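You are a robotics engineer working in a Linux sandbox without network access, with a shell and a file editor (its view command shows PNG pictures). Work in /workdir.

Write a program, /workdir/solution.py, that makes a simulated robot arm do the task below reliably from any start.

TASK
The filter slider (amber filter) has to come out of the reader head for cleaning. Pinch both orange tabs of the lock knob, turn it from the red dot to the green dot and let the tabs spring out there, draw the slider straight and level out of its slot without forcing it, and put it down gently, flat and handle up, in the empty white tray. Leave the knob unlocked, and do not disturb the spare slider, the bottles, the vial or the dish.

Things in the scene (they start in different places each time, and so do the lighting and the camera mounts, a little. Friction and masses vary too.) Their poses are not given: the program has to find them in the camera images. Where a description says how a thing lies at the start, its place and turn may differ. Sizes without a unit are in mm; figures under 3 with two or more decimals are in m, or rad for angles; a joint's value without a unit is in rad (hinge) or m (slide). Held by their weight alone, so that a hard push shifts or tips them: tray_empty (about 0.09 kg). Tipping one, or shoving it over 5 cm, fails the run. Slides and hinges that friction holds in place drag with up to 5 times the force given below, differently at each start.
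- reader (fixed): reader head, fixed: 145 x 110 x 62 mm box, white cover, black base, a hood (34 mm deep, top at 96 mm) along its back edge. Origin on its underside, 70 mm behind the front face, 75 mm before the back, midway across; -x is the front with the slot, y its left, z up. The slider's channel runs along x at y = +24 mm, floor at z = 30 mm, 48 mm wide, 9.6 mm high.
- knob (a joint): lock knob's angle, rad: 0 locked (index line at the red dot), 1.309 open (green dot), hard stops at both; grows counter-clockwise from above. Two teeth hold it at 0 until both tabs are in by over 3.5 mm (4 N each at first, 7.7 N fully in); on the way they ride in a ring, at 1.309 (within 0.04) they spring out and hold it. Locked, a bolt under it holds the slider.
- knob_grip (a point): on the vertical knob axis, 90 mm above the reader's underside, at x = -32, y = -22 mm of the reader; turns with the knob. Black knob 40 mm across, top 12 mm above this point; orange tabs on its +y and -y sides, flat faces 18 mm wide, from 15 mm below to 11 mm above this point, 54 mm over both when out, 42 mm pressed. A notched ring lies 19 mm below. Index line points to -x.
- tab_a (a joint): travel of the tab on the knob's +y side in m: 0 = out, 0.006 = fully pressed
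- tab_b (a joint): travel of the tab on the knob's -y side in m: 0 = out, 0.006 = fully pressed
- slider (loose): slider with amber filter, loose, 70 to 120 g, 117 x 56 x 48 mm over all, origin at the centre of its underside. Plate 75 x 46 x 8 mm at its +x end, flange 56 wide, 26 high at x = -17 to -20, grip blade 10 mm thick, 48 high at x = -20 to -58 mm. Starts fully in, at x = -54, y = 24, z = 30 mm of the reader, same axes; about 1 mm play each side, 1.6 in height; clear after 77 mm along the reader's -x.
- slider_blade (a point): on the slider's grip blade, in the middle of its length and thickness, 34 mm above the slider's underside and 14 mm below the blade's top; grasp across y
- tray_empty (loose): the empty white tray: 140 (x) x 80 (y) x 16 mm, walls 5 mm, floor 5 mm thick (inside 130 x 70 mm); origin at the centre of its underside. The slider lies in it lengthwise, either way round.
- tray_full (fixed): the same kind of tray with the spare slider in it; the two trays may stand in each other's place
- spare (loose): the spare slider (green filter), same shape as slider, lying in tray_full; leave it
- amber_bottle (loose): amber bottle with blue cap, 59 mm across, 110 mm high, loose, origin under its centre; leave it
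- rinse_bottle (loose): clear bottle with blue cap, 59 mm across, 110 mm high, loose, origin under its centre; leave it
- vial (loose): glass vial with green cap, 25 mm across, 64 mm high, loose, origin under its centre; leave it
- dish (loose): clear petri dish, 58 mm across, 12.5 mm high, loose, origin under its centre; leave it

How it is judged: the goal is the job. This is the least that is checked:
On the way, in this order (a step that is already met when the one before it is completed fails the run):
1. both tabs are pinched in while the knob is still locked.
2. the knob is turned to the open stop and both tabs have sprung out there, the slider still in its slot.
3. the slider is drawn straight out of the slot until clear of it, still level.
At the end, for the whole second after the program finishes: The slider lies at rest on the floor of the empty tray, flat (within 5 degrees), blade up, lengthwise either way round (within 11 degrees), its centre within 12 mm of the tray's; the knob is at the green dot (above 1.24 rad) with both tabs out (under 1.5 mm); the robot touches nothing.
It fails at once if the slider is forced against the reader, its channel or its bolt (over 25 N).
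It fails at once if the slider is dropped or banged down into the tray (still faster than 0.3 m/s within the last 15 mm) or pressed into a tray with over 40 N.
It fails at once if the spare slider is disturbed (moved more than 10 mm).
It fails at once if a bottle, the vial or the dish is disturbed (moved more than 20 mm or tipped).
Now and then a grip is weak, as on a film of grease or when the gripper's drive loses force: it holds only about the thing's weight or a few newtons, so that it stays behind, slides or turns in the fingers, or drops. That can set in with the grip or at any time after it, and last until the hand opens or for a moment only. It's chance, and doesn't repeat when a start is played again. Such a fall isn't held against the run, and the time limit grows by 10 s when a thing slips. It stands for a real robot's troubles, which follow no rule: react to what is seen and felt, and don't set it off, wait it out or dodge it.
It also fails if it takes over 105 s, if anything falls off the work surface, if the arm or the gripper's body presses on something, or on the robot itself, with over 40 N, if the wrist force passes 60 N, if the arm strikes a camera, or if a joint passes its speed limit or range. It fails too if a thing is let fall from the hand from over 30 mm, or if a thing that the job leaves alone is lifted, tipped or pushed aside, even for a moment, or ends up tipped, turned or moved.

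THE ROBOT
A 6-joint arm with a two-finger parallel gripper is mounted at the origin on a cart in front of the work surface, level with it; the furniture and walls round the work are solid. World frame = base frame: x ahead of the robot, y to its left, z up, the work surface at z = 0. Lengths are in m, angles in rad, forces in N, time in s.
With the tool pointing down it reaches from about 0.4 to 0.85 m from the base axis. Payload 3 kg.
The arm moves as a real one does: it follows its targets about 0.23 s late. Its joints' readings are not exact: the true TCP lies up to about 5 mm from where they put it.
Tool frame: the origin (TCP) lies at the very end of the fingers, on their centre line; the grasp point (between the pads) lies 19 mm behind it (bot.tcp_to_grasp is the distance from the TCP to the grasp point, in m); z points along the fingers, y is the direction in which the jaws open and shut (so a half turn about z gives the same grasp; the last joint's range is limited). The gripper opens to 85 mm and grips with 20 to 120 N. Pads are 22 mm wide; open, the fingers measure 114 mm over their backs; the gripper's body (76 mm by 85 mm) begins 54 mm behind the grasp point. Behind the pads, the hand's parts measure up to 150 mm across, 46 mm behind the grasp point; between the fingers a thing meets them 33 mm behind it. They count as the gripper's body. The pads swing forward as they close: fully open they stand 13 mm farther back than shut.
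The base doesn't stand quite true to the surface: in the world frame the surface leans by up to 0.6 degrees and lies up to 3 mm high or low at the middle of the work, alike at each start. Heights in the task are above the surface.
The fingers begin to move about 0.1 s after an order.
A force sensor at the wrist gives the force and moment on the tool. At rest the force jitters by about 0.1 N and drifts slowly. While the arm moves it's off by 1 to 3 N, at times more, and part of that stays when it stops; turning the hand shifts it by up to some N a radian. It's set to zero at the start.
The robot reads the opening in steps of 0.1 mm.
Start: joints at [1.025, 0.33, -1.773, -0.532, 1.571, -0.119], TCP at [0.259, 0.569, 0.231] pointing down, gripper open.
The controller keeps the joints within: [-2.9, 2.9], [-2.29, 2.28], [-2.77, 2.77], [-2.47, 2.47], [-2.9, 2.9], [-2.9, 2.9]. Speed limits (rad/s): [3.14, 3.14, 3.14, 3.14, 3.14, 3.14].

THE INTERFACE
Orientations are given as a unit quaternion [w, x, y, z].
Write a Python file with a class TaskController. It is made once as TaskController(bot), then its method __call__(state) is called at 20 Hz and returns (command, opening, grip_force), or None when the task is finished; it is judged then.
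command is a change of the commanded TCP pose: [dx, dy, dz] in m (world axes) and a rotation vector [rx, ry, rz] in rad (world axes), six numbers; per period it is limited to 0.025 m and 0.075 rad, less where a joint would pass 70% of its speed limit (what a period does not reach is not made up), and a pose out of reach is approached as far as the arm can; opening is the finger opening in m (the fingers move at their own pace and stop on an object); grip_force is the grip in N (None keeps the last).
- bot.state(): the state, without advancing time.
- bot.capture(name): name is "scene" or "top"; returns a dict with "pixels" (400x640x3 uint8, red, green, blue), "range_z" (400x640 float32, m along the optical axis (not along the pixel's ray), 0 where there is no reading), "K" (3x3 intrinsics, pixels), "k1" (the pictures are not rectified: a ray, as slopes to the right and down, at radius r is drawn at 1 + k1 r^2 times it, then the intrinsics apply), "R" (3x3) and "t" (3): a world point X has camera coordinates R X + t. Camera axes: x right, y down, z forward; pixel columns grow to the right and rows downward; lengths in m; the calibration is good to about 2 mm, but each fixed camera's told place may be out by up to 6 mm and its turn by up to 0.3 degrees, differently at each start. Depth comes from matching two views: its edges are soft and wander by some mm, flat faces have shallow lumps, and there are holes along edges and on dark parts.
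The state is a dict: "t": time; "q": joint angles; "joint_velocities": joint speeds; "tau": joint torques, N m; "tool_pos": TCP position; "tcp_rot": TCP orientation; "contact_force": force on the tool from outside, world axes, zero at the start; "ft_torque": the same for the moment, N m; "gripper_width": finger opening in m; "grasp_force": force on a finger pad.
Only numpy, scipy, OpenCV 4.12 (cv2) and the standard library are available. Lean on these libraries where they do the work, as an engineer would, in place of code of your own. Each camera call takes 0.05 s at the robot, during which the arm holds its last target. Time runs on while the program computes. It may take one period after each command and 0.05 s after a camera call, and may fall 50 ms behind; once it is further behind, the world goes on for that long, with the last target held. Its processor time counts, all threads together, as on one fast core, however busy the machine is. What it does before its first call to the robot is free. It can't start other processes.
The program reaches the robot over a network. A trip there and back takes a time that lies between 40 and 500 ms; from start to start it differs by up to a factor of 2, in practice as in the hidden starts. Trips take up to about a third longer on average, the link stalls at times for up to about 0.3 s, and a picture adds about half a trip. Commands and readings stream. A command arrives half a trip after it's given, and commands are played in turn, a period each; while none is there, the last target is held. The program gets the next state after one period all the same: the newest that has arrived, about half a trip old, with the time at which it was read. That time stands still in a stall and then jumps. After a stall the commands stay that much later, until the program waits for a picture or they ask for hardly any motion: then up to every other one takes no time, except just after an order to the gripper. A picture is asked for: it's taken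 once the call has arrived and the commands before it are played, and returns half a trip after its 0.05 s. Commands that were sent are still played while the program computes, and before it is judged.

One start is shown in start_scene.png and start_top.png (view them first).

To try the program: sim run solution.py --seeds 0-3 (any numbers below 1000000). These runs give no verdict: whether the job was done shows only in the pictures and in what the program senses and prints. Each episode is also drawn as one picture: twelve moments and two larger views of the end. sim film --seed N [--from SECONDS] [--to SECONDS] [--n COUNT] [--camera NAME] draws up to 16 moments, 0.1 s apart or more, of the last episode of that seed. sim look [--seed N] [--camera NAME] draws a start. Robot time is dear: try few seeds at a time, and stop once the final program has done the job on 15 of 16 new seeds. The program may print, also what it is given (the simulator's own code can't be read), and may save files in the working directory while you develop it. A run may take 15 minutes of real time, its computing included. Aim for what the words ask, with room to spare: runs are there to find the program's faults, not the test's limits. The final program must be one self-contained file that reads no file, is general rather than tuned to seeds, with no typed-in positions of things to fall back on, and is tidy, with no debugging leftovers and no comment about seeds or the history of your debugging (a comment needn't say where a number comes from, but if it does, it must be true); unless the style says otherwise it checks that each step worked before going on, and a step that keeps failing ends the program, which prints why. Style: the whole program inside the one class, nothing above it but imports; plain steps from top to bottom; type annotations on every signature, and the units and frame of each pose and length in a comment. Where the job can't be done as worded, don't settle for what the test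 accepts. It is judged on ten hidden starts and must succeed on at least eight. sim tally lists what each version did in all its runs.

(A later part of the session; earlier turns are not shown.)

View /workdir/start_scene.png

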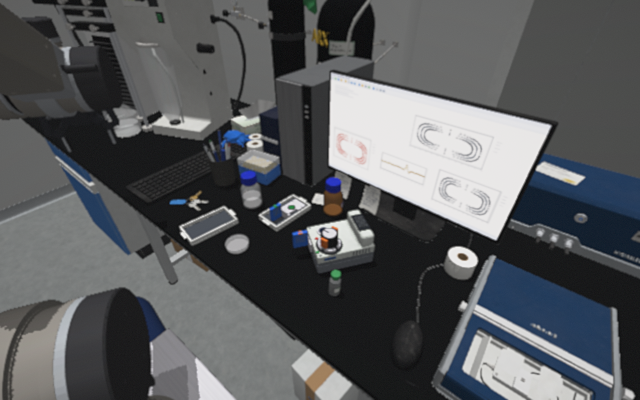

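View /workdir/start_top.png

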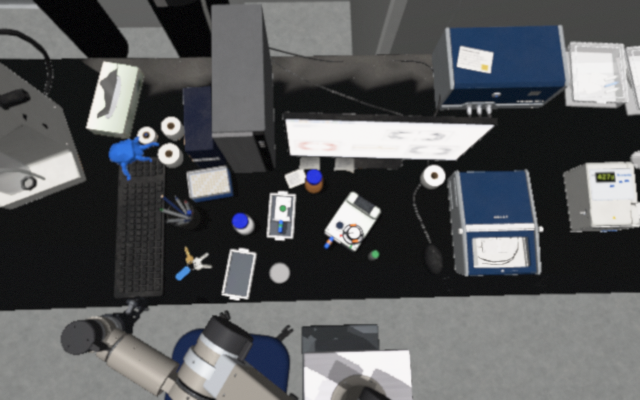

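```bash
cd /workdir && cat -n solution.py | sed -n 1,420p
```

```bash
cd /workdir && cat -n solution.py | sed -n 420,900p; cat edlib.py; cat tail.py; cat pl.py
```

```text
     1	from collections import deque
     2	from collections.abc import Callable, Generator
     3	from typing import Any
     4	
     5	import cv2
     6	import numpy as np
     7	from scipy import ndimage, optimize
     8	from scipy.spatial.transform import Rotation
     9	
    10	
    11	class TaskController:
    12	    """Unlock the reader, draw out its filter slider and lay it in the empty tray.
    13	
    14	    The cameras find the things to some mm. The fingers then feel for the knob, which ties the
    15	    pictures to the arm well enough for the slot's 1 mm of play.
    16	
    17	    Units are m, rad, N and s unless a comment says mm. A pose is [x, y, z, yaw] and, unless said
    18	    otherwise, lies in the bench frame: the world frame, tilted and raised onto the measured work
    19	    surface. The hand always points down; its pose is that of the TCP. Each step is a generator
    20	    that sets the hand's target and yields once per control period.
    21	    """
    22	
    23	    PERIOD = 0.05  # s
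    24	    LAG = 1.0  # s, ample time from an order to reading its effect
    25	    TRIES = 4
    26	    LEAST_LIKENESS = 0.5  # correlation between a picture and a drawing of the thing sought
    27	    HIDDEN = 0.06  # m: a point counts as hidden if a camera sees something this far in front of it
    28	
    29	    # Hand: forces in N, openings in m, TCP heights in m in the bench frame.
    30	    GRIP_FORCE = 20.0  # light, so that a tilted slider can pivot flat in the fingers
    31	    LEAST_GRIP, LEAST_PINCH = 16.0, 9.0  # pad forces of a sound hold on the blade and on the tabs
    32	    WIDE_OPEN, ROUND_TABS, ROUND_BLADE = 0.085, 0.066, 0.026
    33	    TRAVEL_Z, OVER_KNOB_Z = 0.19, 0.125
    34	    MOST_TWIST = 2.4  # rad between the hand's yaw and the arm's bearing, within the last joint's range
    35	    ASIDE = 0.55  # rad about the base that takes the arm off a place as the top camera sees it
    36	    HAND_BOXES = np.array([  # the hand when shut on the blade: (x0, x1, y0, y1, bottom), mm from the TCP
    37	        (-11, 11, -14, 14, 0), (-14, 14, -24, 24, 32), (-20, 20, -20, 20, 38), (-14, 14, -37, 37, 44),
    38	        (-14, 14, -44, 44, 54), (-14, 14, -50, 50, 64), (-14, 14, -58, 58, 72), (-14, 14, -66, 66, 80),
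    39	        (-38, 38, -43, 43, 73)])
    40	
    41	    # Knob: widths in m as the gripper reads them at first touch, angles in rad.
    42	    KNOB = np.array([-0.032, -0.022, 0.082])  # m, reader frame: the TCP when on the knob
    43	    KNOB_WIDTH, TABS_OUT, TABS_IN = 0.0397, 0.0553, 0.042
    44	    LOCKED_YAW = -np.pi / 4  # of the locked knob in the reader frame, as the pictures show it
    45	    OPEN_ANGLE = 1.309
    46	
    47	    # Slider and tray.
    48	    SLOT = np.array([-0.054, 0.024, 0.030])  # m, reader frame: the slider when fully in
    49	    DEEP_GRIP = np.array([-0.0345, 0.0, 0.012])  # m, slider frame: the TCP, with the whole pads on the blade
    50	    HIGH_GRIP = np.array([-0.0345, 0.0, 0.029])  # m, slider frame: the TCP, where a bottle stands close
    51	    LOOSE_GRIP = np.array([-0.040, 0.0, 0.023])  # m, slider frame: the TCP, above any tray's rim
    52	    FILTER = np.array([0.021, 0.0, 0.008])  # m, slider frame: centre of the amber filter
    53	    TIP = np.array([0.0585, 0.0, 0.0])  # m, slider frame: the plate's far lower edge
    54	    CORNERS = np.array([[x, side * y, 0.0] for side in (-1, 1)  # m, slider frame: its outline
    55	                        for x, y in ((0.0585, 0.023), (-0.020, 0.028), (-0.0585, 0.005))])
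    56	    SLIDER_BOXES = np.array([  # plate, flange, blade: (x0, x1, y0, y1, bottom), mm, slider frame
    57	        (-17, 58.5, -23, 23, 0), (-20, -17, -28, 28, 0), (-58.5, -20, -5, 5, 0)])
    58	    FILTER_RADIUS, BLADE_HEIGHT, PLATE_LENGTH, SLOT_HEADROOM = 0.011, 0.048, 0.075, 0.0016  # m
    59	    DRAWS = (0.084, 0.081, 0.0785)  # m, lengths of pull that clear the slot, the roomiest first
    60	    TRAY_INSIDE = np.array([0.065, 0.035])  # m, tray frame: half the inner length and width
    61	    TRAY_FLOOR, TRAY_RIM, CARRY_Z = 0.005, 0.016, 0.155  # m, bench frame: slider's underside
    62	    TRAY_TRIM = (-0.0025, 0.0)  # x, y in m, bench frame: cancels the arm's measured mean miss at the tray
    63	
    64	    # Looks, as upright prisms in mm in each thing's own frame: (outline, bottom, top, colour).
    65	    # An outline is a box (x0, x1, y0, y1) or a disc (x, y, radius); a colour is grey or RGB.
    66	    BLUE, AMBER = (0.15, 0.4, 0.9), (1.0, 0.55, 0.2)
    67	    READER_LOOK = (
    68	        ((-70, 75, -55, 55), 43, 62, 1.0), ((-70, 75, -55, 55), 0, 43, 0.3),  # cover, base
    69	        ((41, 73, -52, 52), 62, 93, 1.0), ((41, 73, -30, 30), 96, 96, 0.25),  # hood
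    70	        ((-31, 24, 12), 62, 62, 0.2),  # window
    71	        ((-32, -22, 30), 62, 71, 0.15), ((-32, -22, 28), 71, 71, 0.8),  # ring
    72	        ((-32, -22, 20), 71, 102, 0.1), ((-32, -22, 17), 102, 102, 0.95),  # knob
    73	        ((-17, -7, 7), 75, 101, AMBER), ((-47, -37, 7), 75, 101, AMBER),  # tabs
    74	        ((-74, -71, -4, 52), 30, 56, 0.9),  # slider's flange
    75	        ((-112, -74, 19, 29), 30, 78, BLUE), ((-98, -88, 19, 29), 78, 78, AMBER))  # its blade
    76	    TRAY_LOOK = (
    77	        ((-70, 70, 35, 40), 0, 16, 1.0), ((-70, 70, -40, -35), 0, 16, 1.0),  # sides
    78	        ((65, 70, -40, 40), 0, 16, 1.0), ((-70, -65, -40, 40), 0, 16, 1.0),  # ends
    79	        ((70, 77, -15, 15), 13, 16, 1.0), ((-77, -70, -15, 15), 13, 16, 1.0),  # lugs
    80	        ((-65, 65, -35, 35), 0, 5, 0.4))  # floor
    81	    SLIDER_LOOK = (
    82	        ((-17, 58, -23, 23), 0, 8, 1.0), ((-4, 26, -23, -16), 8, 8, 0.1),  # plate, notch
    83	        ((21, 0, 11), 8, 8, AMBER), ((-20, -17, -28, 28), 0, 26, 1.0),  # filter, flange
    84	        ((-58, -20, -5, 5), 0, 48, BLUE), ((-44, -34, -5, 5), 48, 48, AMBER))  # blade
    85	
    86	    def __init__(self, bot: Any) -> None:
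    87	        cv2.setNumThreads(1)
    88	        self.bot = bot
    89	        self.state = bot.state()
    90	        self.sent_pos = np.array(self.state["tool_pos"])  # m, world frame: the commanded TCP
    91	        self.sent_rot = Rotation.from_quat(self.state["tcp_rot"], scalar_first=True)
    92	        self.bench_rot, self.bench_origin = Rotation.identity(), np.zeros(3)  # m, world frame
    93	        self.target = self.hand_pose()
    94	        self.opening = self.WIDE_OPEN
    95	        self.wrenches: deque[np.ndarray] = deque(maxlen=3)  # N and N m, world axes
    96	        self.wrench_zero = np.zeros(6)
    97	        self.cameras: dict[str, dict] = {}  # "R" and "t" (m) from the bench frame to each camera
    98	        self.reader, self.tray = np.zeros(4), np.zeros(4)  # poses
    99	        self.obstacles = np.zeros((0, 4))  # upright cylinders (x, y, top, radius), m, bench frame
   100	        self.slot_grip, self.full_draw = self.DEEP_GRIP, self.DRAWS[0]  # m, slider frame; m
   101	        self.hold = np.zeros(4)  # pose of the hand in the frame of the slider it holds
   102	        self.sink, self.sag = 0.0, 0.0  # m that it has slid down in the fingers, and that its tip hangs lower
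   103	        self.steps = self.job()
   104	
   105	    def __call__(self, state: dict) -> tuple[np.ndarray, float, float] | None:
   106	        self.state = state
   107	        self.wrenches.append(np.r_[state["contact_force"], state["ft_torque"]])
   108	        try:
   109	            next(self.steps)
   110	        except StopIteration:
   111	            return None
   112	        except RuntimeError as reason:
   113	            print(f"Stopped: {reason}.")
   114	            return None
   115	        pos = self.bench_rot.apply(self.target[:3]) + self.bench_origin  # m, world frame
   116	        rot = self.bench_rot * Rotation.from_euler("xz", [np.pi, self.target[3]])
   117	        command = np.r_[pos - self.sent_pos, (rot * self.sent_rot.inv()).as_rotvec()]
   118	        self.sent_pos, self.sent_rot = pos, rot
   119	        return command, self.opening, self.GRIP_FORCE
   120	
   121	    # ------------------------------------------------------------------ the job
   122	
   123	    def job(self) -> Generator:
   124	        """The whole task; a slider that is lost on the way is found and taken again."""
   125	        self.survey()
   126	        self.plan_pull()
   127	        yield from self.feel_for_knob()
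   128	        yield from self.unlock()
   129	        slider, in_slot = self.compose(self.reader, self.SLOT), True
   130	        for _ in range(self.TRIES):
   131	            held = yield from self.grasp_slider(slider, in_slot)
   132	            if held and in_slot:
   133	                held = yield from self.draw_slider()
   134	            if held:
   135	                in_slot = False
   136	                yield from self.lay_in_tray()
   137	            yield from self.release_slider()
   138	            slider, in_slot = yield from self.locate_slider(in_slot)
   139	            if self.lies_in_tray(slider):
   140	                print("Done: the slider lies in the tray and the knob is unlocked.")
   141	                return
   142	            print("The slider is not in the tray; taking it again.")
   143	        raise RuntimeError("the slider did not get into the tray")
   144	
   145	    # ------------------------------------------------------------------ 1. look
   146	
   147	    def survey(self) -> None:
   148	        """Measure the bench's plane and find the reader, the empty tray and what stands about."""
   149	        views = {name: self.bot.capture(name) for name in ("top", "scene")}
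   150	        planes = [self.fit_bench(view) for view in views.values()]
   151	        for (name, view), plane in zip(views.items(), planes):
   152	            rot, origin = self.plane_frame(plane)
   153	            self.cameras[name] = {"R": view["R"] @ rot.as_matrix(), "t": view["t"] + view["R"] @ origin}
   154	            view.update(self.cameras[name])
   155	        self.bench_rot, self.bench_origin = self.plane_frame(np.mean(planes, axis=0))
   156	        self.target = self.hand_pose()
   157	
   158	        self.reader = self.find(views["top"], self.READER_LOOK, 2 * np.pi)
   159	        if self.reader is None:
   160	            raise RuntimeError("the reader is not to be seen")
   161	        self.tray = self.find(views["top"], self.TRAY_LOOK, np.pi, accept=self.tray_is_empty)
   162	        if self.tray is None:
   163	            raise RuntimeError("the empty tray is not to be seen")
   164	        self.obstacles = self.find_obstacles(views["top"])
   165	
   166	        # Make the cameras agree on the reader, then meet halfway between them.
   167	        gap = (self.refine(views["scene"], self.READER_LOOK, self.reader) - self.reader)[:3]  # m, bench frame
   168	        scene = self.cameras["scene"]
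   169	        scene["t"] = scene["t"] + scene["R"] @ gap
   170	        self.shift_survey(gap / 2)
   171	
   172	    def tray_is_empty(self, view: dict, tray: np.ndarray) -> bool:
   173	        """Whether neither a blue blade nor a green filter shows along the middle of the tray at pose `tray`."""
   174	        x, y = np.mgrid[-0.055:0.055:0.002, -0.012:0.013:0.002]  # m, tray frame
   175	        colours = self.colours_at(view, self.place(tray, np.dstack([x, y, np.full(x.shape, 0.035)])))
   176	        return bool(np.mean(self.is_blue(colours) | self.is_green(colours)) < 0.03)
   177	
   178	    def find_obstacles(self, view: dict) -> np.ndarray:
   179	        """The bottles and the vial, by their caps, and the spare's blade, as for `self.obstacles`."""
   180	        def blobs(z: float, is_coloured: Callable[[np.ndarray], np.ndarray]) -> list[np.ndarray]:
   181	            """The points (x, y in m, bench frame) of each coloured patch, were it at height `z` (m)."""
   182	            x, y = np.mgrid[0.25:0.85:cell, -0.45:0.55:cell]
   183	            labels, count = ndimage.label(is_coloured(self.colours_at(view, np.dstack([x, y, np.full(x.shape, z)]))))
   184	            return [np.c_[x[labels == label], y[labels == label]] for label in range(1, count + 1)]
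   185	
   186	        cell = 0.002  # m
   187	        cap_area, speck_area = 1.2e-3, 2.5e-4  # m^2
   188	        found = []
   189	        for blob in blobs(0.100, self.is_blue):
   190	            if len(blob) * cell ** 2 > cap_area:
   191	                found += [(*blob.mean(axis=0), 0.110, 0.0225), (*blob.mean(axis=0), 0.085, 0.0295)]  # cap, body
   192	        for blob in blobs(0.060, self.is_green):  # the spare's filter is green too, but lies far lower
   193	            middle = np.r_[blob.mean(axis=0), 0.0]
   194	            if len(blob) * cell ** 2 > speck_area and self.cover(view, middle[None] + [0, 0, 0.060])[0] > -0.03:
   195	                found.append((*middle[:2], 0.064, 0.0125))
   196	        for blob in blobs(0.045, self.is_blue):
   197	            x, y, _ = self.local(self.compose(self.reader, self.SLOT), np.r_[blob.mean(axis=0), 0.0])
   198	            own_blade = -0.075 < x < 0.0 and abs(y) < 0.015
   199	            if len(blob) * cell ** 2 <= cap_area and not own_blade:
   200	                found += [(*point, 0.053, 0.0) for point in blob]
   201	        return np.reshape(found, (-1, 4))
   202	
   203	    def plan_pull(self) -> None:
   204	        """Choose the deepest grip and the longest pull that stay well clear of all that stands about."""
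   205	        def room(option: tuple[np.ndarray, float]) -> float:
   206	            grip, draw = option
   207	            self.hold = np.r_[grip, 0.0]
   208	            return min(self.pull_clearance(draw), self.clearance(self.pose_over_tray()), 0.008)
   209	
   210	        options = [(grip, draw) for grip in (self.DEEP_GRIP, self.HIGH_GRIP) for draw in self.DRAWS]
   211	        self.slot_grip, self.full_draw = best = max(options, key=room)
   212	        if room(best) < -0.004:  # m; a smaller overlap is within the error of the pictures and the outlines
   213	            raise RuntimeError("something stands in the slider's way and would be pushed aside")
   214	
   215	    def pull_clearance(self, draw: float) -> float:
   216	        """The least gap (m) to an obstacle while the slider is drawn by `draw` (m)."""
   217	        return min(self.clearance(self.hand_for(self.compose(self.reader, self.SLOT - [drawn, 0.0, 0.0])))
   218	                   for drawn in np.linspace(0.0, draw, 15))
   219	
   220	    def shift_survey(self, shift: np.ndarray) -> None:
   221	        """Move the cameras and all they have seen by `shift` (m, bench frame)."""
   222	        self.reader[:3] += shift
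   223	        self.tray[:3] += shift
   224	        self.obstacles[:, :3] += shift
   225	        for camera in self.cameras.values():
   226	            camera["t"] = camera["t"] - camera["R"] @ shift
   227	
   228	    # ------------------------------------------------------------------ 2. feel for the knob
   229	
   230	    def feel_for_knob(self) -> Generator:
   231	        """Touch the knob's round body, then its tabs; again if it was far from where it was seen."""
   232	        yield from self.move(self.at_height(self.knob_pose(np.pi / 2), self.TRAVEL_Z), speed=0.3)
   233	        for _ in range(self.TRIES):
   234	            body_offset = yield from self.touch_knob(np.pi / 2, self.KNOB_WIDTH, 0.0055)
   235	            tab_offset = yield from self.touch_knob(0.0, self.TABS_OUT, 0.009)
   236	            if max(abs(body_offset), abs(tab_offset)) < 0.010:
   237	                return
   238	        raise RuntimeError("the fingers could not be centred on the knob")
   239	
   240	    def touch_knob(self, angle: float, width: float, rate: float) -> Generator[None, None, float]:
   241	        """Close at `rate` (m/s) until a finger touches, and correct the survey by what that tells.
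   242	
   243	        `width` (m) is the knob's between the jaws at `angle` (rad). Returns the correction (m).
   244	        """
   245	        self.opening = self.WIDE_OPEN
   246	        yield from self.wait(0.4)
   247	        yield from self.move(self.knob_pose(angle))
   248	        yield from self.wait(0.3)
   249	        self.opening = width + 0.024
   250	        yield from self.settle()
   251	        free_width = self.state["gripper_width"]
   252	        while self.state["grasp_force"] < 0.8:
   253	            if self.opening < width - 0.016:
   254	                raise RuntimeError("the fingers did not meet the knob")
   255	            free_width = self.state["gripper_width"]
   256	            self.opening -= rate * self.PERIOD
   257	            yield
   258	        across = self.axis(self.target[3] + np.pi / 2)
   259	        slack = max((free_width + self.state["gripper_width"]) / 2 - width, 0.0)  # m
   260	        offset = np.sign(self.wrench()[:3] @ across) * slack / 2 + (self.hand_pose() - self.target)[:3] @ across
   261	        self.shift_survey(offset * across)
   262	        return offset
   263	
   264	    def knob_pose(self, angle: float) -> np.ndarray:
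   265	        """The hand's pose on the tabs of the knob when that stands at `angle` (rad)."""
   266	        return self.compose(self.reader, self.KNOB, self.LOCKED_YAW + angle)
   267	
   268	    # ------------------------------------------------------------------ 3. unlock
   269	
   270	    def unlock(self) -> Generator:
   271	        angle, overturn = 0.0, 0.04  # rad; turning a little too far makes sure of the stop
   272	        for _ in range(self.TRIES):
   273	            pinched = yield from self.pinch_tabs(angle)
   274	            latched = pinched and (yield from self.turn_knob(overturn))
   275	            self.opening = self.ROUND_TABS
   276	            yield from self.wait(0.4)
   277	            if not pinched:
   278	                print("The tabs did not go in; pinching again.")
   279	                continue
   280	            yield from self.move(self.at_height(self.target, self.OVER_KNOB_Z))
   281	            if latched:
   282	                return
   283	            print("The tabs did not spring out at the green dot; turning again.")
   284	            view = yield from self.look_down_from(self.bearing(self.reader) + self.ASIDE)
   285	            angle, overturn = self.knob_angle(view), 0.10
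   286	            yield from self.move(self.at_height(self.knob_pose(angle), self.TRAVEL_Z), speed=0.3)
   287	        raise RuntimeError("the knob would not unlock")
   288	
   289	    def pinch_tabs(self, angle: float) -> Generator[None, None, bool]:
   290	        """Press the tabs of the knob at `angle` (rad). Returns whether both are in."""
   291	        self.opening = max(self.opening, self.ROUND_TABS)
   292	        yield from self.move(self.knob_pose(angle))
   293	        yield from self.settle(0.6)
   294	        self.opening = self.TABS_OUT + 0.003
   295	        swing = 0.003  # m that the hand rises, because the pads swing forward as they close
   296	        yield from self.move(self.target + [0, 0, swing, 0], seconds=1.0, opening=self.TABS_IN + 0.002)
   297	        yield from self.move(self.target, seconds=0.5, opening=self.TABS_IN - 0.012)
   298	        yield from self.wait(self.LAG - 0.2)
   299	        return self.state["gripper_width"] < self.TABS_IN + 0.004 and self.state["grasp_force"] > self.LEAST_PINCH
   300	
   301	    def turn_knob(self, overturn: float) -> Generator[None, None, bool]:
   302	        """Turn `overturn` (rad) past the open stop and ease off. Returns whether both tabs sprang out."""
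   303	        def in_trouble() -> bool:
   304	            return self.state["grasp_force"] < self.LEAST_PINCH or abs(self.wrench()[5]) > 1.5  # N m
   305	
   306	        stop = self.at_height(self.knob_pose(self.OPEN_ANGLE + overturn), self.target[2])
   307	        yield from self.move(stop, seconds=2.2, unless=in_trouble)
   308	        yield from self.wait(0.5)
   309	        yield from self.move(self.target - [0, 0, 0.002, 0.025], seconds=0.6, opening=self.TABS_OUT - 0.004)
   310	        yield from self.wait(self.LAG)
   311	        # At this opening each tab that is out pushes its pad with 5 N; one in the ring doesn't reach it.
   312	        return 3.6 < self.state["grasp_force"] < self.LEAST_PINCH and abs(stop[3] - self.target[3]) < overturn
   313	
   314	    # ------------------------------------------------------------------ 4. grasp the slider
   315	
   316	    def grasp_slider(self, slider: np.ndarray, in_slot: bool) -> Generator[None, None, bool]:
   317	        """Take the slider at pose `slider` by its blade. Returns whether it is held."""
   318	        self.hold = np.r_[self.slot_grip if in_slot else self.LOOSE_GRIP, 0.0]
   319	        self.sink, self.sag = 0.0, 0.0
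   320	        if abs(self.hand_for(slider)[3] - self.bearing(slider)) > self.MOST_TWIST:
   321	            self.hold[3] = np.pi
   322	        grip = self.hand_for(slider)
   323	        if not in_slot and self.gap(grip, self.HAND_BOXES) < 0.0:
   324	            raise RuntimeError("there is no room for the hand where the slider lies")
   325	        yield from self.move(self.at_height(grip, self.target[2]), 0.25, seconds=0.7, opening=self.ROUND_BLADE)
   326	        yield from self.wait(0.3)
   327	        yield from self.move(grip + [0, 0, 0.018, 0])
   328	        yield from self.move(grip, speed=0.025)
   329	        held = yield from self.close_on_blade()
   330	        if held and in_slot:
   331	            yield from self.level_in_slot()
   332	        return held
   333	
   334	    def close_on_blade(self) -> Generator[None, None, bool]:
   335	        """Close softly, anew if the grip is weak. Returns False if the blade isn't between the fingers."""
   336	        for _ in range(self.TRIES):
   337	            self.opening = 0.018
   338	            yield from self.settle()
   339	            while self.opening > 0.007:
   340	                self.opening -= 0.009 * self.PERIOD
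   341	                yield from self.give_way(self.PERIOD)
   342	            self.opening = 0.0
   343	            yield from self.give_way(self.LAG)
   344	            if self.hand_is_empty():
   345	                return False
   346	            if not self.grip_is_weak():
   347	                return True
   348	            print("The grip on the blade is weak; gripping again.")
   349	            self.opening = self.ROUND_BLADE
   350	            yield from self.wait(0.5)
   351	        raise RuntimeError("the grip on the blade stays weak")
   352	
   353	    # ------------------------------------------------------------------ 5. draw it out
   354	
   355	    def draw_slider(self) -> Generator[None, None, bool]:
   356	        """Draw the slider clear of the slot. Returns whether it is out and firmly held."""
   357	        def slot_holds_it() -> bool:
   358	            return self.drawn(self.hand_pose()) < self.PLATE_LENGTH - 0.013
   359	
   360	        def can_grip_anew() -> bool:
   361	            return self.grip_is_weak() and slot_holds_it()
   362	
   363	        for _ in range(self.TRIES):
   364	            slipped = yield from self.slide_to(self.full_draw, unless=can_grip_anew)
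   365	            if self.hand_is_empty():
   366	                return False
   367	            if slipped:
   368	                print("The grip went weak in the slot; gripping again.")
   369	                supported = 0.020  # m drawn: the channel alone still holds the slider level
   370	                yield from self.slide_to(min(self.drawn(self.target), supported))
   371	                self.opening = self.ROUND_BLADE
   372	                yield from self.move(self.at_height(self.target, self.SLOT[2] + self.hold[2]), seconds=0.5)
   373	                if not (yield from self.close_on_blade()):
   374	                    return False
   375	                yield from self.level_in_slot()
   376	                continue
   377	            yield from self.wait(0.4)
   378	            behind = self.measure_slip(self.look("scene"))  # m
   379	            yield
   380	            if abs(behind) > 0.003 and self.sink < 0.004 and not self.hand_is_empty():
   381	                print(f"The slider has slid {behind * 1000:.0f} mm in the fingers; allowing for that.")
   382	                self.hold[0] -= behind
   383	                if self.pull_clearance(self.full_draw) < 0.0 and slot_holds_it():
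   384	                    return False
   385	            elif self.grip_is_weak():
   386	                print("The grip is too weak to carry the slider; putting it down.")
   387	                yield from self.lower_slider(0.0, mind_tip=False)
   388	                return False
   389	            else:
   390	                return True
   391	        raise RuntimeError("the slider keeps slipping in the fingers")
   392	
   393	    def level_in_slot(self) -> Generator:
   394	        """Raise the held slider off the channel's floor to midway up its play."""
   395	        level = self.SLOT[2] + self.hold[2] + 0.0007  # m, TCP height
   396	        while self.target[2] < level and self.wrench()[2] > -6.0:
   397	            self.target[2] = min(self.target[2] + 0.002 * self.PERIOD, level)
   398	            yield
   399	        yield from self.give_way(0.4)
   400	
   401	    def slide_to(self, goal: float, unless: Callable[[], bool] | None = None) -> Generator[None, None, bool]:
   402	        """Move along the slot until `goal` (m) is drawn, pausing while it binds. Returns whether cut short."""
   403	        out = -self.axis(self.reader[3])
   404	        speed, bound_for = 0.0, 0.0  # m/s, s
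   405	        while abs(left := goal - self.drawn(self.target)) > 1e-4:
   406	            if unless and unless():
   407	                return True
   408	            if np.linalg.norm(self.wrench()[:3]) < 10.0:
   409	                speed = float(np.clip(speed * 1.07, 0.0015, 0.016))
   410	            else:
   411	                speed, bound_for = 0.0, bound_for + self.PERIOD
   412	            if bound_for > 5.0:
   413	                raise RuntimeError("the slider binds in its slot")
   414	            self.target[:3] += np.clip(left, -speed * self.PERIOD, speed * self.PERIOD) * out
   415	            yield from self.give_way(self.PERIOD)
   416	        return False
   417	
   418	    def drawn(self, hand: np.ndarray) -> float:
   419	        """How far (m) the held slider is out of its slot with the hand at pose `hand`."""
   420	        return self.SLOT[0] + self.hold[0] - self.local(self.reader, hand[:3])[0]
```

```text
   420	        return self.SLOT[0] + self.hold[0] - self.local(self.reader, hand[:3])[0]
   421	
   422	    # ------------------------------------------------------------------ 6. lay it in the tray
   423	
   424	    def lay_in_tray(self) -> Generator:
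   425	        """Carry the slider over the bottles and lower it onto the tray's floor; break off if it is lost."""
   426	        goal = self.pose_over_tray()
   427	        carry_z = self.CARRY_Z + self.hold[2]  # m, TCP height
   428	        yield from self.move(self.target + [0, 0, 0.04, 0], speed=0.04, unless=self.hand_is_empty)
   429	        yield from self.move(self.at_height(self.target, carry_z), unless=self.hand_is_empty)
   430	        yield from self.move(self.at_height(goal, carry_z), speed=0.2, unless=self.hand_is_empty)
   431	        yield from self.wait(0.6)
   432	        if self.hand_is_empty():
   433	            return
   434	        self.measure_slip(self.look("scene"))
   435	        goal[:3] += self.tip_shortfall(self.sag) * self.axis(goal[3] - self.hold[3])
   436	        yield from self.move(goal + [0, 0, 0.05, 0], unless=self.hand_is_empty)
   437	        yield from self.wait(0.3)
   438	        for attempt in range(self.TRIES):
   439	            away = yield from self.lower_slider(self.TRAY_FLOOR, mind_tip=attempt == 0)
   440	            if away is None:
   441	                return
   442	            print("The slider touches above the tray's floor; moving over.")
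   443	            yield from self.move(self.target + [0, 0, 0.004, 0])
   444	            yield from self.wait(0.2)
   445	            yield from self.move(self.hand_for(self.compose(self.held_pose(self.target), 0.005 * away)), seconds=0.5)
   446	        raise RuntimeError("the slider does not go down into the tray")
   447	
   448	    def pose_over_tray(self) -> np.ndarray:
   449	        """The hand's pose for the slider on the tray's floor, the way round that twists the wrist less."""
   450	        def twist(hand: np.ndarray) -> float:
   451	            return abs(hand[3] - self.bearing(hand))
   452	
   453	        return min((self.hand_for(self.tray + [*self.TRAY_TRIM, self.TRAY_FLOOR, turn]) for turn in (0.0, np.pi)),
   454	                   key=twist)
   455	
   456	    def lower_slider(self, floor: float, mind_tip: bool) -> Generator[None, None, np.ndarray | None]:
   457	        """Lower the slider until it rests, at a creep from just above a rim's height.
   458	
   459	        A tip that touches first makes the slider pivot flat; with `mind_tip`, one that touches too
   460	        early ends the descent. If it has stopped well above `floor` (m, bench frame), returns the
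   461	        direction away from what it touches (slider frame), else None.
   462	        """
   463	        def lowered_to(z: float) -> np.ndarray:
   464	            """The target at TCP height `z` (m), drawn back so that a resting tip doesn't shove the tray."""
   465	            before, after = np.clip(np.array([self.target[2], z]) - resting_z, 0.0, self.sag)
   466	            back = self.tip_shortfall(before) - self.tip_shortfall(after)  # m
   467	            return self.at_height(self.target, z) - np.r_[back * self.axis(self.held_pose(self.target)[3]), 0.0]
   468	
   469	        resting_z = floor + self.hold[2] + self.sink  # m, TCP height
   470	        creep_z = min(resting_z - floor + self.TRAY_RIM + 0.003, self.target[2])  # m, TCP height
   471	        yield from self.settle(0.7)
   472	        yield from self.move(lowered_to(creep_z), speed=0.025, unless=self.hand_is_empty)
   473	        while not self.hand_is_empty() and self.target[2] > floor + 0.005:
   474	            load, touch = self.support()
   475	            if load < 0.8:
   476	                self.wrench_zero += 0.05 * self.wrench()  # follow the sensor's drift until something touches
   477	            height = self.hand_pose()[2] - resting_z  # m
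   478	            heel_load = load * (self.TIP[0] - touch[0]) / (2 * self.TIP[0])  # N
   479	            on_heel = (load > 3.5 and heel_load > 2.2) or load > 14.0
   480	            tip_too_early = mind_tip and load > 3.5 and height - self.sag > 0.006
   481	            if on_heel or tip_too_early:
   482	                self.target[2] = resting_z + height + 0.0003  # m; takes back what is still on its way
   483	                if height < 0.006:
   484	                    return None
   485	                if not on_heel:
   486	                    return np.array([-1.0, 0.0, 0.0])
   487	                return np.array([0.0, -np.sign(touch[1]), 0.0] if abs(touch[1]) > 0.015 else [1.0, 0.0, 0.0])
   488	            speed = 0.002 if self.target[2] > resting_z + 0.003 else 0.0011  # m/s
   489	            self.target = lowered_to(self.target[2] - speed * self.PERIOD)
   490	            yield
   491	        return None
   492	
   493	    def tip_shortfall(self, sag: float) -> float:
   494	        """How much less far (m) the slider's tip reaches when it hangs `sag` (m) low."""
   495	        reach, _, rise = self.TIP - self.pivot()  # m, slider frame
   496	        return float(reach - np.sqrt(reach ** 2 + rise ** 2 - (rise - sag) ** 2))
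   497	
   498	    def pivot(self) -> np.ndarray:
   499	        """The middle of the pads' hold (m, slider frame), about which the slider turns when it slips."""
   500	        return np.r_[self.hold[:2], (self.hold[2] + self.BLADE_HEIGHT) / 2]
   501	
   502	    def support(self) -> tuple[float, np.ndarray]:
   503	        """The upward force on the held slider (N) and where it acts (x, y in m, slider frame)."""
   504	        wrench = np.mean(self.wrenches, axis=0) - self.wrench_zero
   505	        force, moment = Rotation.from_euler("z", -self.held_pose(self.target)[3]).apply(wrench.reshape(2, 3))
   506	        depth = 0.197 + self.hold[2]  # m from the wrist's sensor down to the slider's underside
   507	        lever = np.array([-moment[1] - depth * force[0], moment[0] - depth * force[1]]) / max(force[2], 1.0)
   508	        return float(force[2]), self.hold[:2] + lever
   509	
   510	    def release_slider(self) -> Generator:
   511	        yield from self.wait(0.3)
   512	        yield from self.move(self.target, seconds=0.7, opening=0.022)
   513	        yield from self.wait(0.4)
   514	
   515	    # ------------------------------------------------------------------ 7. check by eye
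   516	
   517	    def locate_slider(self, maybe_in_slot: bool) -> Generator[None, None, tuple[np.ndarray, bool]]:
   518	        """Find the slider and the tray anew. Returns the slider's pose and whether it is still in the slot."""
   519	        here, reader = self.bearing(self.target), self.bearing(self.reader)  # rad about the base
   520	        right, left = max(here - self.ASIDE, reader - 0.1), here + self.ASIDE
   521	        for bearing in (right, left) if here - right > 0.45 else (left, right):
   522	            view = yield from self.look_down_from(bearing)
   523	            if maybe_in_slot and (slider := self.find_in_slot(view)) is not None:
   524	                return slider, True
   525	            slider = self.find(view, self.SLIDER_LOOK, 2 * np.pi, accept=self.shows_amber_slider)
   526	            if slider is not None:
   527	                tray = self.find(view, self.TRAY_LOOK, np.pi, near=self.tray, accept=self.in_plain_view)
   528	                self.tray = self.tray if tray is None else tray
   529	                return slider, False
   530	        raise RuntimeError("the slider is not to be seen lying handle up")
   531	
   532	    def look_down_from(self, bearing: float) -> Generator[None, None, dict]:
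   533	        """Rise, swing the arm to `bearing` (rad about the base) and return the top camera's view."""
   534	        radius = 0.47  # m from the base axis, near the inner edge of the arm's reach
   535	        yaw = np.clip(self.target[3], bearing - self.MOST_TWIST, bearing + self.MOST_TWIST)
   536	        yield from self.move(self.at_height(self.target, self.TRAVEL_Z))
   537	        yield from self.move(np.r_[radius * self.axis(bearing)[:2], self.TRAVEL_Z, yaw], speed=0.25)
   538	        yield from self.wait(0.4)
   539	        return self.look("top")
   540	
   541	    def find_in_slot(self, view: dict) -> np.ndarray | None:
   542	        """The slider's pose if it sticks in the slot, by spots on either side of each end of its blue blade."""
   543	        draws = np.arange(0.0, 0.1, 0.001)  # m
   544	        spots = self.SLOT + [[x, 0.0, self.BLADE_HEIGHT] for x in (-0.063, -0.053, -0.025, -0.015)]  # m, reader frame
   545	        colours = self.colours_at(view, self.place(self.reader, spots - draws[:, None, None] * [1, 0, 0]))
   546	        blue = ndimage.uniform_filter1d(colours[..., 2] - colours[..., 0], 9, axis=0).clip(0)
   547	        match = blue[:, [1, 2]].min(axis=1) - blue[:, [0, 3]].mean(axis=1)
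   548	        drawn = draws[match.argmax()] + 0.001  # m, erring away from the flange
   549	        if match.max() < 0.15 or drawn > self.PLATE_LENGTH - 0.004:
   550	            return None
   551	        overhang = drawn + 0.019  # m from the slot's mouth to the grip
   552	        droop = self.SLOT_HEADROOM * overhang / (self.PLATE_LENGTH - drawn) if drawn > 0.015 else 0.0  # m
   553	        return self.compose(self.reader, self.SLOT - [drawn, 0.0, min(droop, 0.012)])
   554	
   555	    def shows_amber_slider(self, view: dict, slider: np.ndarray) -> bool:
   556	        amber = self.is_amber(self.colours_at(view, self.place(slider, self.FILTER[None])))[0]
   557	        return bool(amber) and self.in_plain_view(view, slider)
   558	
   559	    def in_plain_view(self, view: dict, pose: np.ndarray) -> bool:
   560	        """Whether nearly all of a patch of the slider's size at `pose` is unhidden."""
   561	        x, y = np.mgrid[-0.06:0.061:0.005, -0.025:0.026:0.005]  # m, frame of the pose
   562	        patch = self.place(pose, np.dstack([x, y, np.full(x.shape, self.TRAY_RIM)]))
   563	        return bool(np.mean(self.cover(view, patch) < self.HIDDEN) > 0.8)
   564	
   565	    def lies_in_tray(self, slider: np.ndarray) -> bool:
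   566	        corners = self.local(self.tray, self.place(slider, self.CORNERS))  # m, tray frame
   567	        return bool(np.all(np.abs(corners[:, :2]) < self.TRAY_INSIDE + 0.002))
   568	
   569	    def knob_angle(self, view: dict) -> float:
   570	        """The knob's angle (rad), from where its orange tabs are seen."""
   571	        tabs = np.array([[x, y, 0.014] for x in (-0.006, 0.0, 0.006) for y in (-0.023, 0.023)])  # m, from KNOB
   572	        angles = np.linspace(0.0, self.OPEN_ANGLE, 76)
   573	        colours = self.colours_at(view, np.array([self.place(self.knob_pose(angle), tabs) for angle in angles]))
   574	        return float(angles[(colours[..., 0] - colours[..., 2]).sum(axis=1).argmax()])
   575	
   576	    def measure_slip(self, view: dict) -> float:
   577	        """Set `sink` and `sag` by where the held slider's filter is seen, unless that is hidden.
   578	
   579	        Returns how far (m) the slider has slid along itself.
   580	        """
   581	        slider = self.held_pose(self.target)
   582	        x, y = np.mgrid[-0.06:0.045:0.001, -0.07:0.025:0.001]
   583	        patch = self.FILTER + np.dstack([x, y, np.zeros(x.shape)])  # m, slider frame
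   584	        labels, _ = ndimage.label(self.is_amber(self.colours_at(view, self.place(slider, patch))))
   585	        areas = np.bincount(labels.ravel())  # mm^2
   586	        areas[(areas < 200) | (areas > 800)] = 0
   587	        if not areas.any():
   588	            return 0.0
   589	        amber = patch[labels == areas.argmax()]
   590	        # The fingers may hide the filter's near edge, so go by the far one.
   591	        seen = np.r_[np.percentile(amber[:, 0], 98) - self.FILTER_RADIUS, amber[:, 1:].mean(axis=0)]
   592	        ray = seen - self.local(slider, -view["R"].T @ view["t"])
   593	        forward, _, up = seen - ray * seen[1] / ray[1] - self.FILTER  # m, in the blade's plane
   594	        # Turning about the pads takes the filter down and back; the rest is sliding.
   595	        arms = np.array([self.FILTER, self.TIP]) - self.pivot()  # m, slider frame
   596	        pitches = Rotation.from_euler("y", np.arange(0.0, 0.5, 0.005))
   597	        filter_moves, tip_moves = (pitches.apply(arm) - arm for arm in arms)
   598	        k = max(np.count_nonzero((filter_moves[:, 0] >= forward) & (filter_moves[:, 2] >= up)) - 1, 0)
   599	        self.sink, self.sag = max(filter_moves[k, 2] - up, 0.0), -tip_moves[k, 2]
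   600	        return float(forward - filter_moves[k, 0])
   601	
   602	    # ------------------------------------------------------------------ moving and feeling
   603	
   604	    def move(self, goal: np.ndarray, speed: float = 0.12, seconds: float = 0.3, opening: float | None = None,
   605	             unless: Callable[[], bool] | None = None) -> Generator:
   606	        """Ease to the pose `goal` and to `opening` (m) at a mean `speed` (m/s), in no less than `seconds`."""
   607	        start, change = self.target.copy(), goal - self.target
   608	        openings = [self.opening, self.opening if opening is None else opening]
   609	        seconds = max(seconds, np.linalg.norm(change[:3]) / speed, abs(change[3]) / 0.9)
   610	        for share in np.linspace(0, 1, int(np.ceil(seconds / self.PERIOD)) + 1)[1:]:
   611	            if unless and unless():
   612	                return
   613	            eased = share * share * (3 - 2 * share)
   614	            self.target = start + eased * change
   615	            self.opening = float(np.interp(eased, [0, 1], openings))
   616	            yield
   617	
   618	    def give_way(self, seconds: float) -> Generator:
   619	        """Drift with the force on the hand, slowly enough to stay stable over the link's delay."""
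   620	        for _ in self.wait(seconds):
   621	            force = self.wrench()[:3]
   622	            compliance = np.array([4e-5, 4e-5, 2.5e-5])  # m/s per N
   623	            self.target[:3] += (force - np.clip(force, -1.5, 1.5)) * compliance * self.PERIOD
   624	            yield
   625	
   626	    def settle(self, seconds: float = LAG + 0.1) -> Generator:
   627	        """Wait until the hand stands at its target, then zero the wrist's sensor."""
   628	        yield from self.wait(seconds)
   629	        for _ in self.wait(3.0):
   630	            if np.linalg.norm((self.hand_pose() - self.target)[:3]) < 0.003:
   631	                self.wrench_zero = np.mean(self.wrenches, axis=0)
   632	                return
   633	            yield
   634	        raise RuntimeError("the arm does not reach its target")
   635	
   636	    def wait(self, seconds: float) -> Generator:
   637	        for _ in range(round(seconds / self.PERIOD)):
   638	            yield
   639	
   640	    def wrench(self) -> np.ndarray:
   641	        """Force (N) and moment (N m) on the hand since it last settled, world axes."""
< truncated lines 223-253 >
...y) -> float:
   673	        """The least level gap (m) from `boxes` (mm, frame of `pose`) to obstacles that reach up to them."""
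   674	        x0, x1, y0, y1, bottom = boxes.T[..., None] / 1000
   675	        x, y, top = self.local(pose, self.obstacles[:, :3]).T
   676	        gaps = np.hypot(x - x.clip(x0, x1), y - y.clip(y0, y1)) - self.obstacles[:, 3]
   677	        return float(gaps.min(where=top > bottom, initial=np.inf))
   678	
   679	    def compose(self, pose: np.ndarray, point: np.ndarray, yaw: float = 0.0) -> np.ndarray:
   680	        """The pose that lies at `point` (m) and `yaw` (rad) in the frame of `pose`."""
   681	        return np.r_[self.place(pose, point), pose[3] + yaw]
   682	
   683	    @staticmethod
   684	    def place(pose: np.ndarray, points: np.ndarray) -> np.ndarray:
   685	        """Points (m) from the frame of `pose` into the bench frame."""
   686	        return points @ Rotation.from_euler("z", pose[3]).as_matrix().T + pose[:3]
   687	
   688	    @staticmethod
   689	    def local(pose: np.ndarray, points: np.ndarray) -> np.ndarray:
   690	        """Points (m) from the bench frame into the frame of `pose`."""
   691	        return (points - pose[:3]) @ Rotation.from_euler("z", pose[3]).as_matrix()
   692	
   693	    @staticmethod
   694	    def at_height(pose: np.ndarray, z: float) -> np.ndarray:
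   695	        return np.array([pose[0], pose[1], z, pose[3]])
   696	
   697	    @staticmethod
   698	    def axis(yaw: float) -> np.ndarray:
   699	        return np.array([np.cos(yaw), np.sin(yaw), 0.0])
   700	
   701	    @staticmethod
   702	    def bearing(point: np.ndarray) -> float:
   703	        return float(np.arctan2(point[1], point[0]))
   704	
   705	    @staticmethod
   706	    def plane_frame(plane: np.ndarray) -> tuple[Rotation, np.ndarray]:
   707	        """Turn and origin (m, world frame) of a frame on the nearly level plane z = a x + b y + c."""
   708	        return Rotation.from_rotvec([plane[1], -plane[0], 0.0]), np.array([0.0, 0.0, plane[2]])
   709	
   710	    # ------------------------------------------------------------------ pictures
   711	
   712	    def look(self, name: str) -> dict:
   713	        """A camera's view, calibrated in the bench frame."""
   714	        return self.bot.capture(name) | self.cameras[name]
   715	
   716	    def fit_bench(self, view: dict) -> np.ndarray:
   717	        """The work surface as (a, b, c) of z = a x + b y + c (m, world frame)."""
   718	        points = self.cloud(view)[::7]
   719	        radii = np.hypot(points[:, 0], points[:, 1])
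   720	        points = points[(np.abs(points[:, 2]) < 0.03) & (radii > 0.34) & (radii < 1.1)]
   721	        terms = np.c_[points[:, :2], np.ones(len(points))]
   722	
   723	        def misfit(plane: np.ndarray) -> np.ndarray:
   724	            return terms @ plane - points[:, 2]
   725	
   726	        return optimize.least_squares(misfit, np.zeros(3), loss="cauchy", f_scale=0.003).x
   727	
   728	    def find(self, view: dict, look: tuple, yaw_span: float, near: np.ndarray | None = None,
   729	             accept: Callable[[dict, np.ndarray], bool] | None = None) -> np.ndarray | None:
   730	        """The pose of a thing on the bench, within the arm's reach or `near` a pose; None if it isn't seen.
   731	
   732	        It is sought over `yaw_span` (rad). Places that `accept` refuses are passed over.
   733	        """
   734	        def features(colours: np.ndarray) -> np.ndarray:
   735	            """Brightness, amber against green, and thin bright lines such as a rim, at half resolution."""
   736	            grey = colours.mean(axis=2)
   737	            lines = cv2.GaussianBlur(cv2.morphologyEx(grey, cv2.MORPH_TOPHAT, np.ones((7, 7))), (0, 0), 1.0)
   738	            return cv2.pyrDown(np.dstack([grey, 2 * (colours[..., 0] - colours[..., 1]), 4 * lines]))
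   739	
   740	        points, tops, _, mask = self.render(look, np.array([0.0, 0.0, 100.0]))
   741	        cell, size = 0.0025, 100  # m per cell of the plan view; cells across the drawing
   742	        middle = (size - 1) / 2
   743	        low, high = ([0.15, -0.6], [0.9, 0.7]) if near is None else (near[:2] - 0.16, near[:2] + 0.16)
   744	        y, x = np.mgrid[low[1]:high[1]:cell, low[0]:high[0]:cell]
   745	        grid = np.dstack([x, y, np.full(x.shape, points[0, 0, 2])])  # m, bench frame
   746	        plan = features(self.colours_at(view, grid) * (self.cover(view, grid) < self.HIDDEN)[..., None])
   747	        drawing = cv2.resize(np.dstack([tops, mask]), (size, size), interpolation=cv2.INTER_AREA)
   748	        stamp = np.dstack([features(drawing[..., :3]), cv2.pyrDown(drawing[..., 3])])
   749	        yaws, scores = np.arange(-yaw_span / 2, yaw_span / 2, 0.1), []
   750	        for yaw in yaws:
   751	            turned = cv2.warpAffine(stamp, cv2.getRotationMatrix2D((middle / 2, middle / 2), -np.degrees(yaw), 1), None)
   752	            used = np.uint8(turned[..., 3] > 0.5)
   753	            scores.append(cv2.matchTemplate(plan, turned[..., :3], cv2.TM_CCOEFF_NORMED, mask=used))
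   754	        scores = np.where(np.abs(scores) <= 1, scores, 0)  # blank places give no valid score
   755	        best = scores.max(axis=0)
   756	        rows, cols = np.nonzero((best == ndimage.maximum_filter(best, 13)) & (best > self.LEAST_LIKENESS))
   757	        for k in np.argsort(-best[rows, cols]):
   758	            row, col = rows[k], cols[k]
   759	            guess = np.r_[grid[2 * row, 2 * col, :2] + middle * cell, 0.0, yaws[scores[:, row, col].argmax()]]
   760	            if accept is None or accept(view, guess):
   761	                return self.refine(view, look, guess)
   762	        return None
   763	
   764	    def refine(self, view: dict, look: tuple, guess: np.ndarray) -> np.ndarray:
   765	        """The pose of a thing, with x, y and yaw fitted to the picture from the pose `guess`."""
   766	        *layers, mask = self.render(look, self.local(guess, -view["R"].T @ view["t"]))
   767	        mask &= self.cover(view, self.place(guess, layers[0])) < self.HIDDEN
   768	        points, tops, walls = (layer[::2, ::2][mask[::2, ::2]] for layer in layers)
   769	        shades = np.c_[tops.ravel(), walls.ravel(), np.ones(tops.size)]  # their gains stand for the lighting
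   770	
   771	        def seen(fit: np.ndarray) -> np.ndarray:
   772	            return self.colours_at(view, self.place(np.insert(fit[:3], 2, guess[2]), points)).ravel()
   773	
   774	        def misfit(fit: np.ndarray) -> np.ndarray:
   775	            return seen(fit) - shades @ fit[3:]
   776	
   777	        def slopes(fit: np.ndarray) -> np.ndarray:
   778	            steps = np.diag([5e-4, 5e-4, 5e-3])  # m, m, rad
   779	            by_pose = [(seen(fit[:3] + step) - seen(fit[:3] - step)) / (2 * step.sum()) for step in steps]
   780	            return np.column_stack([*by_pose, -shades])
   781	
   782	        fit = optimize.least_squares(misfit, [*guess[[0, 1, 3]], 0.8, 0.5, 0.07], slopes, loss="soft_l1", f_scale=0.08,
   783	                                     x_scale=[1e-3, 1e-3, 0.02, 0.1, 0.1, 0.1], max_nfev=30, ftol=1e-4).x
   784	        return np.insert(fit[:3], 2, guess[2])
   785	
   786	    @staticmethod
   787	    def render(look: tuple, eye: np.ndarray) -> tuple[np.ndarray, np.ndarray, np.ndarray, np.ndarray]:
   788	        """Draw a thing as seen from `eye` (m, its frame) on a 1 mm grid level with its first prism's top.
   789	
   790	        Returns the grid's points (m, its frame), the colours of its tops and of its walls, and a mask of
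   791	        the thing with a border of bench round it.
   792	        """
   793	        y, x = np.mgrid[-124.5:125, -124.5:125]  # mm, like all lengths below
   794	        eye, level = eye * 1000, look[0][2]
   795	        highest = np.full(x.shape, -1.0)
   796	        tops, walls = np.zeros((2, *x.shape, 3), np.float32)
   797	        for outline, bottom, top, colour in look:
   798	            hit = np.full(x.shape, -2.0)
   799	            for z in np.linspace(bottom, top, (top - bottom) // 3 + 2):
   800	                share = (z - level) / (eye[2] - level)
   801	                u, v = x[:1] + share * (eye[0] - x[:1]), y[:, :1] + share * (eye[1] - y[:, :1])
   802	                if len(outline) == 4:
   803	                    hit[(u > outline[0]) & (u < outline[1]) & (v > outline[2]) & (v < outline[3])] = z
   804	                else:
   805	                    hit[(u - outline[0]) ** 2 + (v - outline[1]) ** 2 < outline[2] ** 2] = z
   806	            shown = hit >= highest
   807	            highest[shown] = hit[shown]
   808	            tops[shown] = (hit[shown, None] == top) * np.array(colour)
   809	            walls[shown] = (hit[shown, None] < top) * np.array(colour)
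   810	        mask = cv2.dilate(np.uint8(highest >= 0), np.ones((15, 15))) > 0
   811	        points = np.dstack([x, y, np.full(x.shape, level)]) / 1000
   812	        return points, cv2.GaussianBlur(tops, (0, 0), 2.5), cv2.GaussianBlur(walls, (0, 0), 2.5), mask
   813	
   814	    @staticmethod
   815	    def cloud(view: dict) -> np.ndarray:
   816	        """The view's depth readings as points (m) in the frame that it is calibrated in."""
   817	        rows, cols = np.nonzero(view["range_z"])
   818	        pixels = np.c_[cols, rows].astype(float)[:, None]
   819	        slopes = cv2.undistortPoints(pixels, view["K"], np.array([view["k1"], 0, 0, 0]))[:, 0]
   820	        return (np.c_[slopes, np.ones(len(rows))] * view["range_z"][rows, cols, None] - view["t"]) @ view["R"]
   821	
   822	    @staticmethod
   823	    def project(view: dict, points: np.ndarray) -> tuple[np.ndarray, np.ndarray]:
   824	        """Where `points` (m, bench frame) are drawn (rows, columns), and their depths (m)."""
   825	        seen = points @ view["R"].T + view["t"]
   826	        slopes = seen[..., :2] / seen[..., 2:]
   827	        slopes *= 1 + view["k1"] * np.sum(slopes ** 2, axis=-1, keepdims=True)
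   828	        return np.moveaxis(slopes * np.diag(view["K"])[:2] + view["K"][:2, 2], -1, 0)[::-1], seen[..., 2]
   829	
   830	    def colours_at(self, view: dict, points: np.ndarray) -> np.ndarray:
   831	        """The colours (RGB, 0 to 1) that the view shows where `points` (m, bench frame) would be drawn."""
   832	        where, _ = self.project(view, points)
   833	        return np.stack([ndimage.map_coordinates(view["pixels"][..., k], where, np.float32, order=1)
   834	                         for k in range(3)], axis=-1) / 255
   835	
   836	    def cover(self, view: dict, points: np.ndarray) -> np.ndarray:
   837	        """How far (m) in front of `points` (m, bench frame) the view sees something; 0 without a reading."""
   838	        where, depths = self.project(view, points)
   839	        readings = ndimage.map_coordinates(view["range_z"], where, order=0)
   840	        return np.where(readings > 0, depths - readings, 0.0)
   841	
   842	    @staticmethod
   843	    def is_blue(colours: np.ndarray) -> np.ndarray:
   844	        red, green, blue = np.moveaxis(colours, -1, 0)
   845	        return (blue > red + 0.25) & (blue > green + 0.1)
   846	
   847	    @staticmethod
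   848	    def is_green(colours: np.ndarray) -> np.ndarray:
   849	        red, green, blue = np.moveaxis(colours, -1, 0)
   850	        return green > np.maximum(red, blue) + 0.11
   851	
   852	    @staticmethod
   853	    def is_amber(colours: np.ndarray) -> np.ndarray:
   854	        red, green, blue = np.moveaxis(colours, -1, 0)
   855	        return (red > 0.15) & (red > 1.1 * green) & (red > 1.6 * blue)
s=open('solution.py').read()
def r(a,b):
    global s
    assert s.count(a)==1,a
    s=s.replace(a,b)
def between(a,b,new):
    global s
    i=s.index(a);j=s.index(b,i);s=s[:i]+new+s[j:]
def save(): open('solution.py','w').write(s)

import pickle, inspect
np.set_printoptions(precision=1,suppress=True,linewidth=200);KK=np.array([1e3,1e3,1e3,57.3])
Base=TaskController
class TaskController(Base):
    def __init__(s,bot):
        s.log=[];s.snaps=[];s.last='';s.tl=[];s.pk={};s.id='none';super().__init__(bot)
    def survey(s):
        super().survey(); s.id='%d_%d'%(s.reader[0]*1e3,abs(s.reader[3])*1e2);print('id',s.id,s.reader*KK,s.tray*KK);s.r0=s.reader.copy()
    def plan_pull(s):
        super().plan_pull();s.tl.append('grip%.0f draw%.1f'%(s.slot_grip[2]*1e3,s.full_draw*1e3))
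    def look(s,n):
        v=super().look(n);s.snaps.append(dict(n=n,v=v,hand=s.hand_pose(),reader=s.reader.copy(),tray=s.tray.copy()));return v
    def measure_slip(s,v):
        r=super().measure_slip(v);s.tl.append('[lag%.2f sink%.1f sag%.1f]'%(r*1e3,s.sink*1e3,s.sag*1e3));pickle.dump(s.snaps,open(f'data/snap_{s.id}.pkl','wb'));return r
    def pose_over_tray(s):
        r=super().pose_over_tray();s.t0=s.tray.copy();return r
    def release_slider(s):
        s.tl.append('z%.1f'%((s.target[2]-s.hold[2])*1e3));yield from super().release_slider()
    def lies_in_tray(s,sl):
        print('in tray',s.local(s.tray,sl[:3])[:2]*1e3,'%.1f'%((sl[3]-s.tray[3])*57.3),'traymoved',(s.tray-getattr(s,'t0',s.tray))*KK,'felt',(s.reader-s.r0)[:2]*1e3);return super().lies_in_tray(sl)
    def fault(s,r,n): return r
    def __call__(s,st):
        r=super().__call__(st)
        g=s.steps;n=[]
        while g is not None and inspect.isgenerator(g): n.append(g.__name__);g=g.gi_yieldfrom
        tag=n[1] if len(n)>1 else 'end'
        if r is not None: r=s.fault(r,n)
        s.log.append(dict(st,pos=s.sent_pos,rot=s.sent_rot.as_quat(scalar_first=True),op=s.opening,tag=tag,contact_force=s.wrench()[:3],ft_torque=s.wrench()[3:]))
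        if tag!='grasp_slider' or st['grasp_force']>0: s.pk[tag[:6]]=max(s.pk.get(tag[:6],0),round(float(np.linalg.norm(s.wrench()[:3]))))
        if tag!=s.last: s.tl.append('%s@%.0f'%(tag[:6],st['t']));s.last=tag
        if len(s.log)%20==0 and tag=='lay_in_tray' and 'FAULTS' in globals(): open(f'data/tl_{s.id}.txt','w').write(' '.join(s.tl))
        if r is None:
            print(*s.tl);print(s.pk)
            pickle.dump(s.log,open(f'data/log_{s.id}.pkl','wb'));pickle.dump(s.snaps,open(f'data/snap_{s.id}.pkl','wb'))
        return r
import pickle,sys,numpy as np
from scipy.spatial.transform import Rotation as R
np.set_printoptions(suppress=True,linewidth=200,formatter={'float':lambda x:'%5.2f'%x})
L=pickle.load(open(sys.argv[1],'rb'));a,b,n=float(sys.argv[2]),float(sys.argv[3]),int(sys.argv[4])
for l in L[::n]:
  if a<=l['t']<=b:
    e=(R.from_quat(l['tcp_rot'],scalar_first=True)*R.from_quat(l['rot'],scalar_first=True).inv()).as_rotvec(degrees=True)
    yaw=R.from_quat(l['rot'],scalar_first=True).as_euler('xyz')[2];Z=R.from_euler('z',-yaw)
    print('%5.2f %-7s'%(l['t'],l['tag'][:7]),'%6.1f'%(l['pos'][2]*1e3),'e',Z.apply(l['tool_pos']-l['pos'])*1e3,'%6.1f %5.2f'%(np.degrees(yaw),e[2]),'F',Z.apply(l['contact_force']),'M',Z.apply(l['ft_torque']),'%4.1f %4.1f %4.1f'%(l['op']*1e3,l['gripper_width']*1e3,l['grasp_force']))
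```

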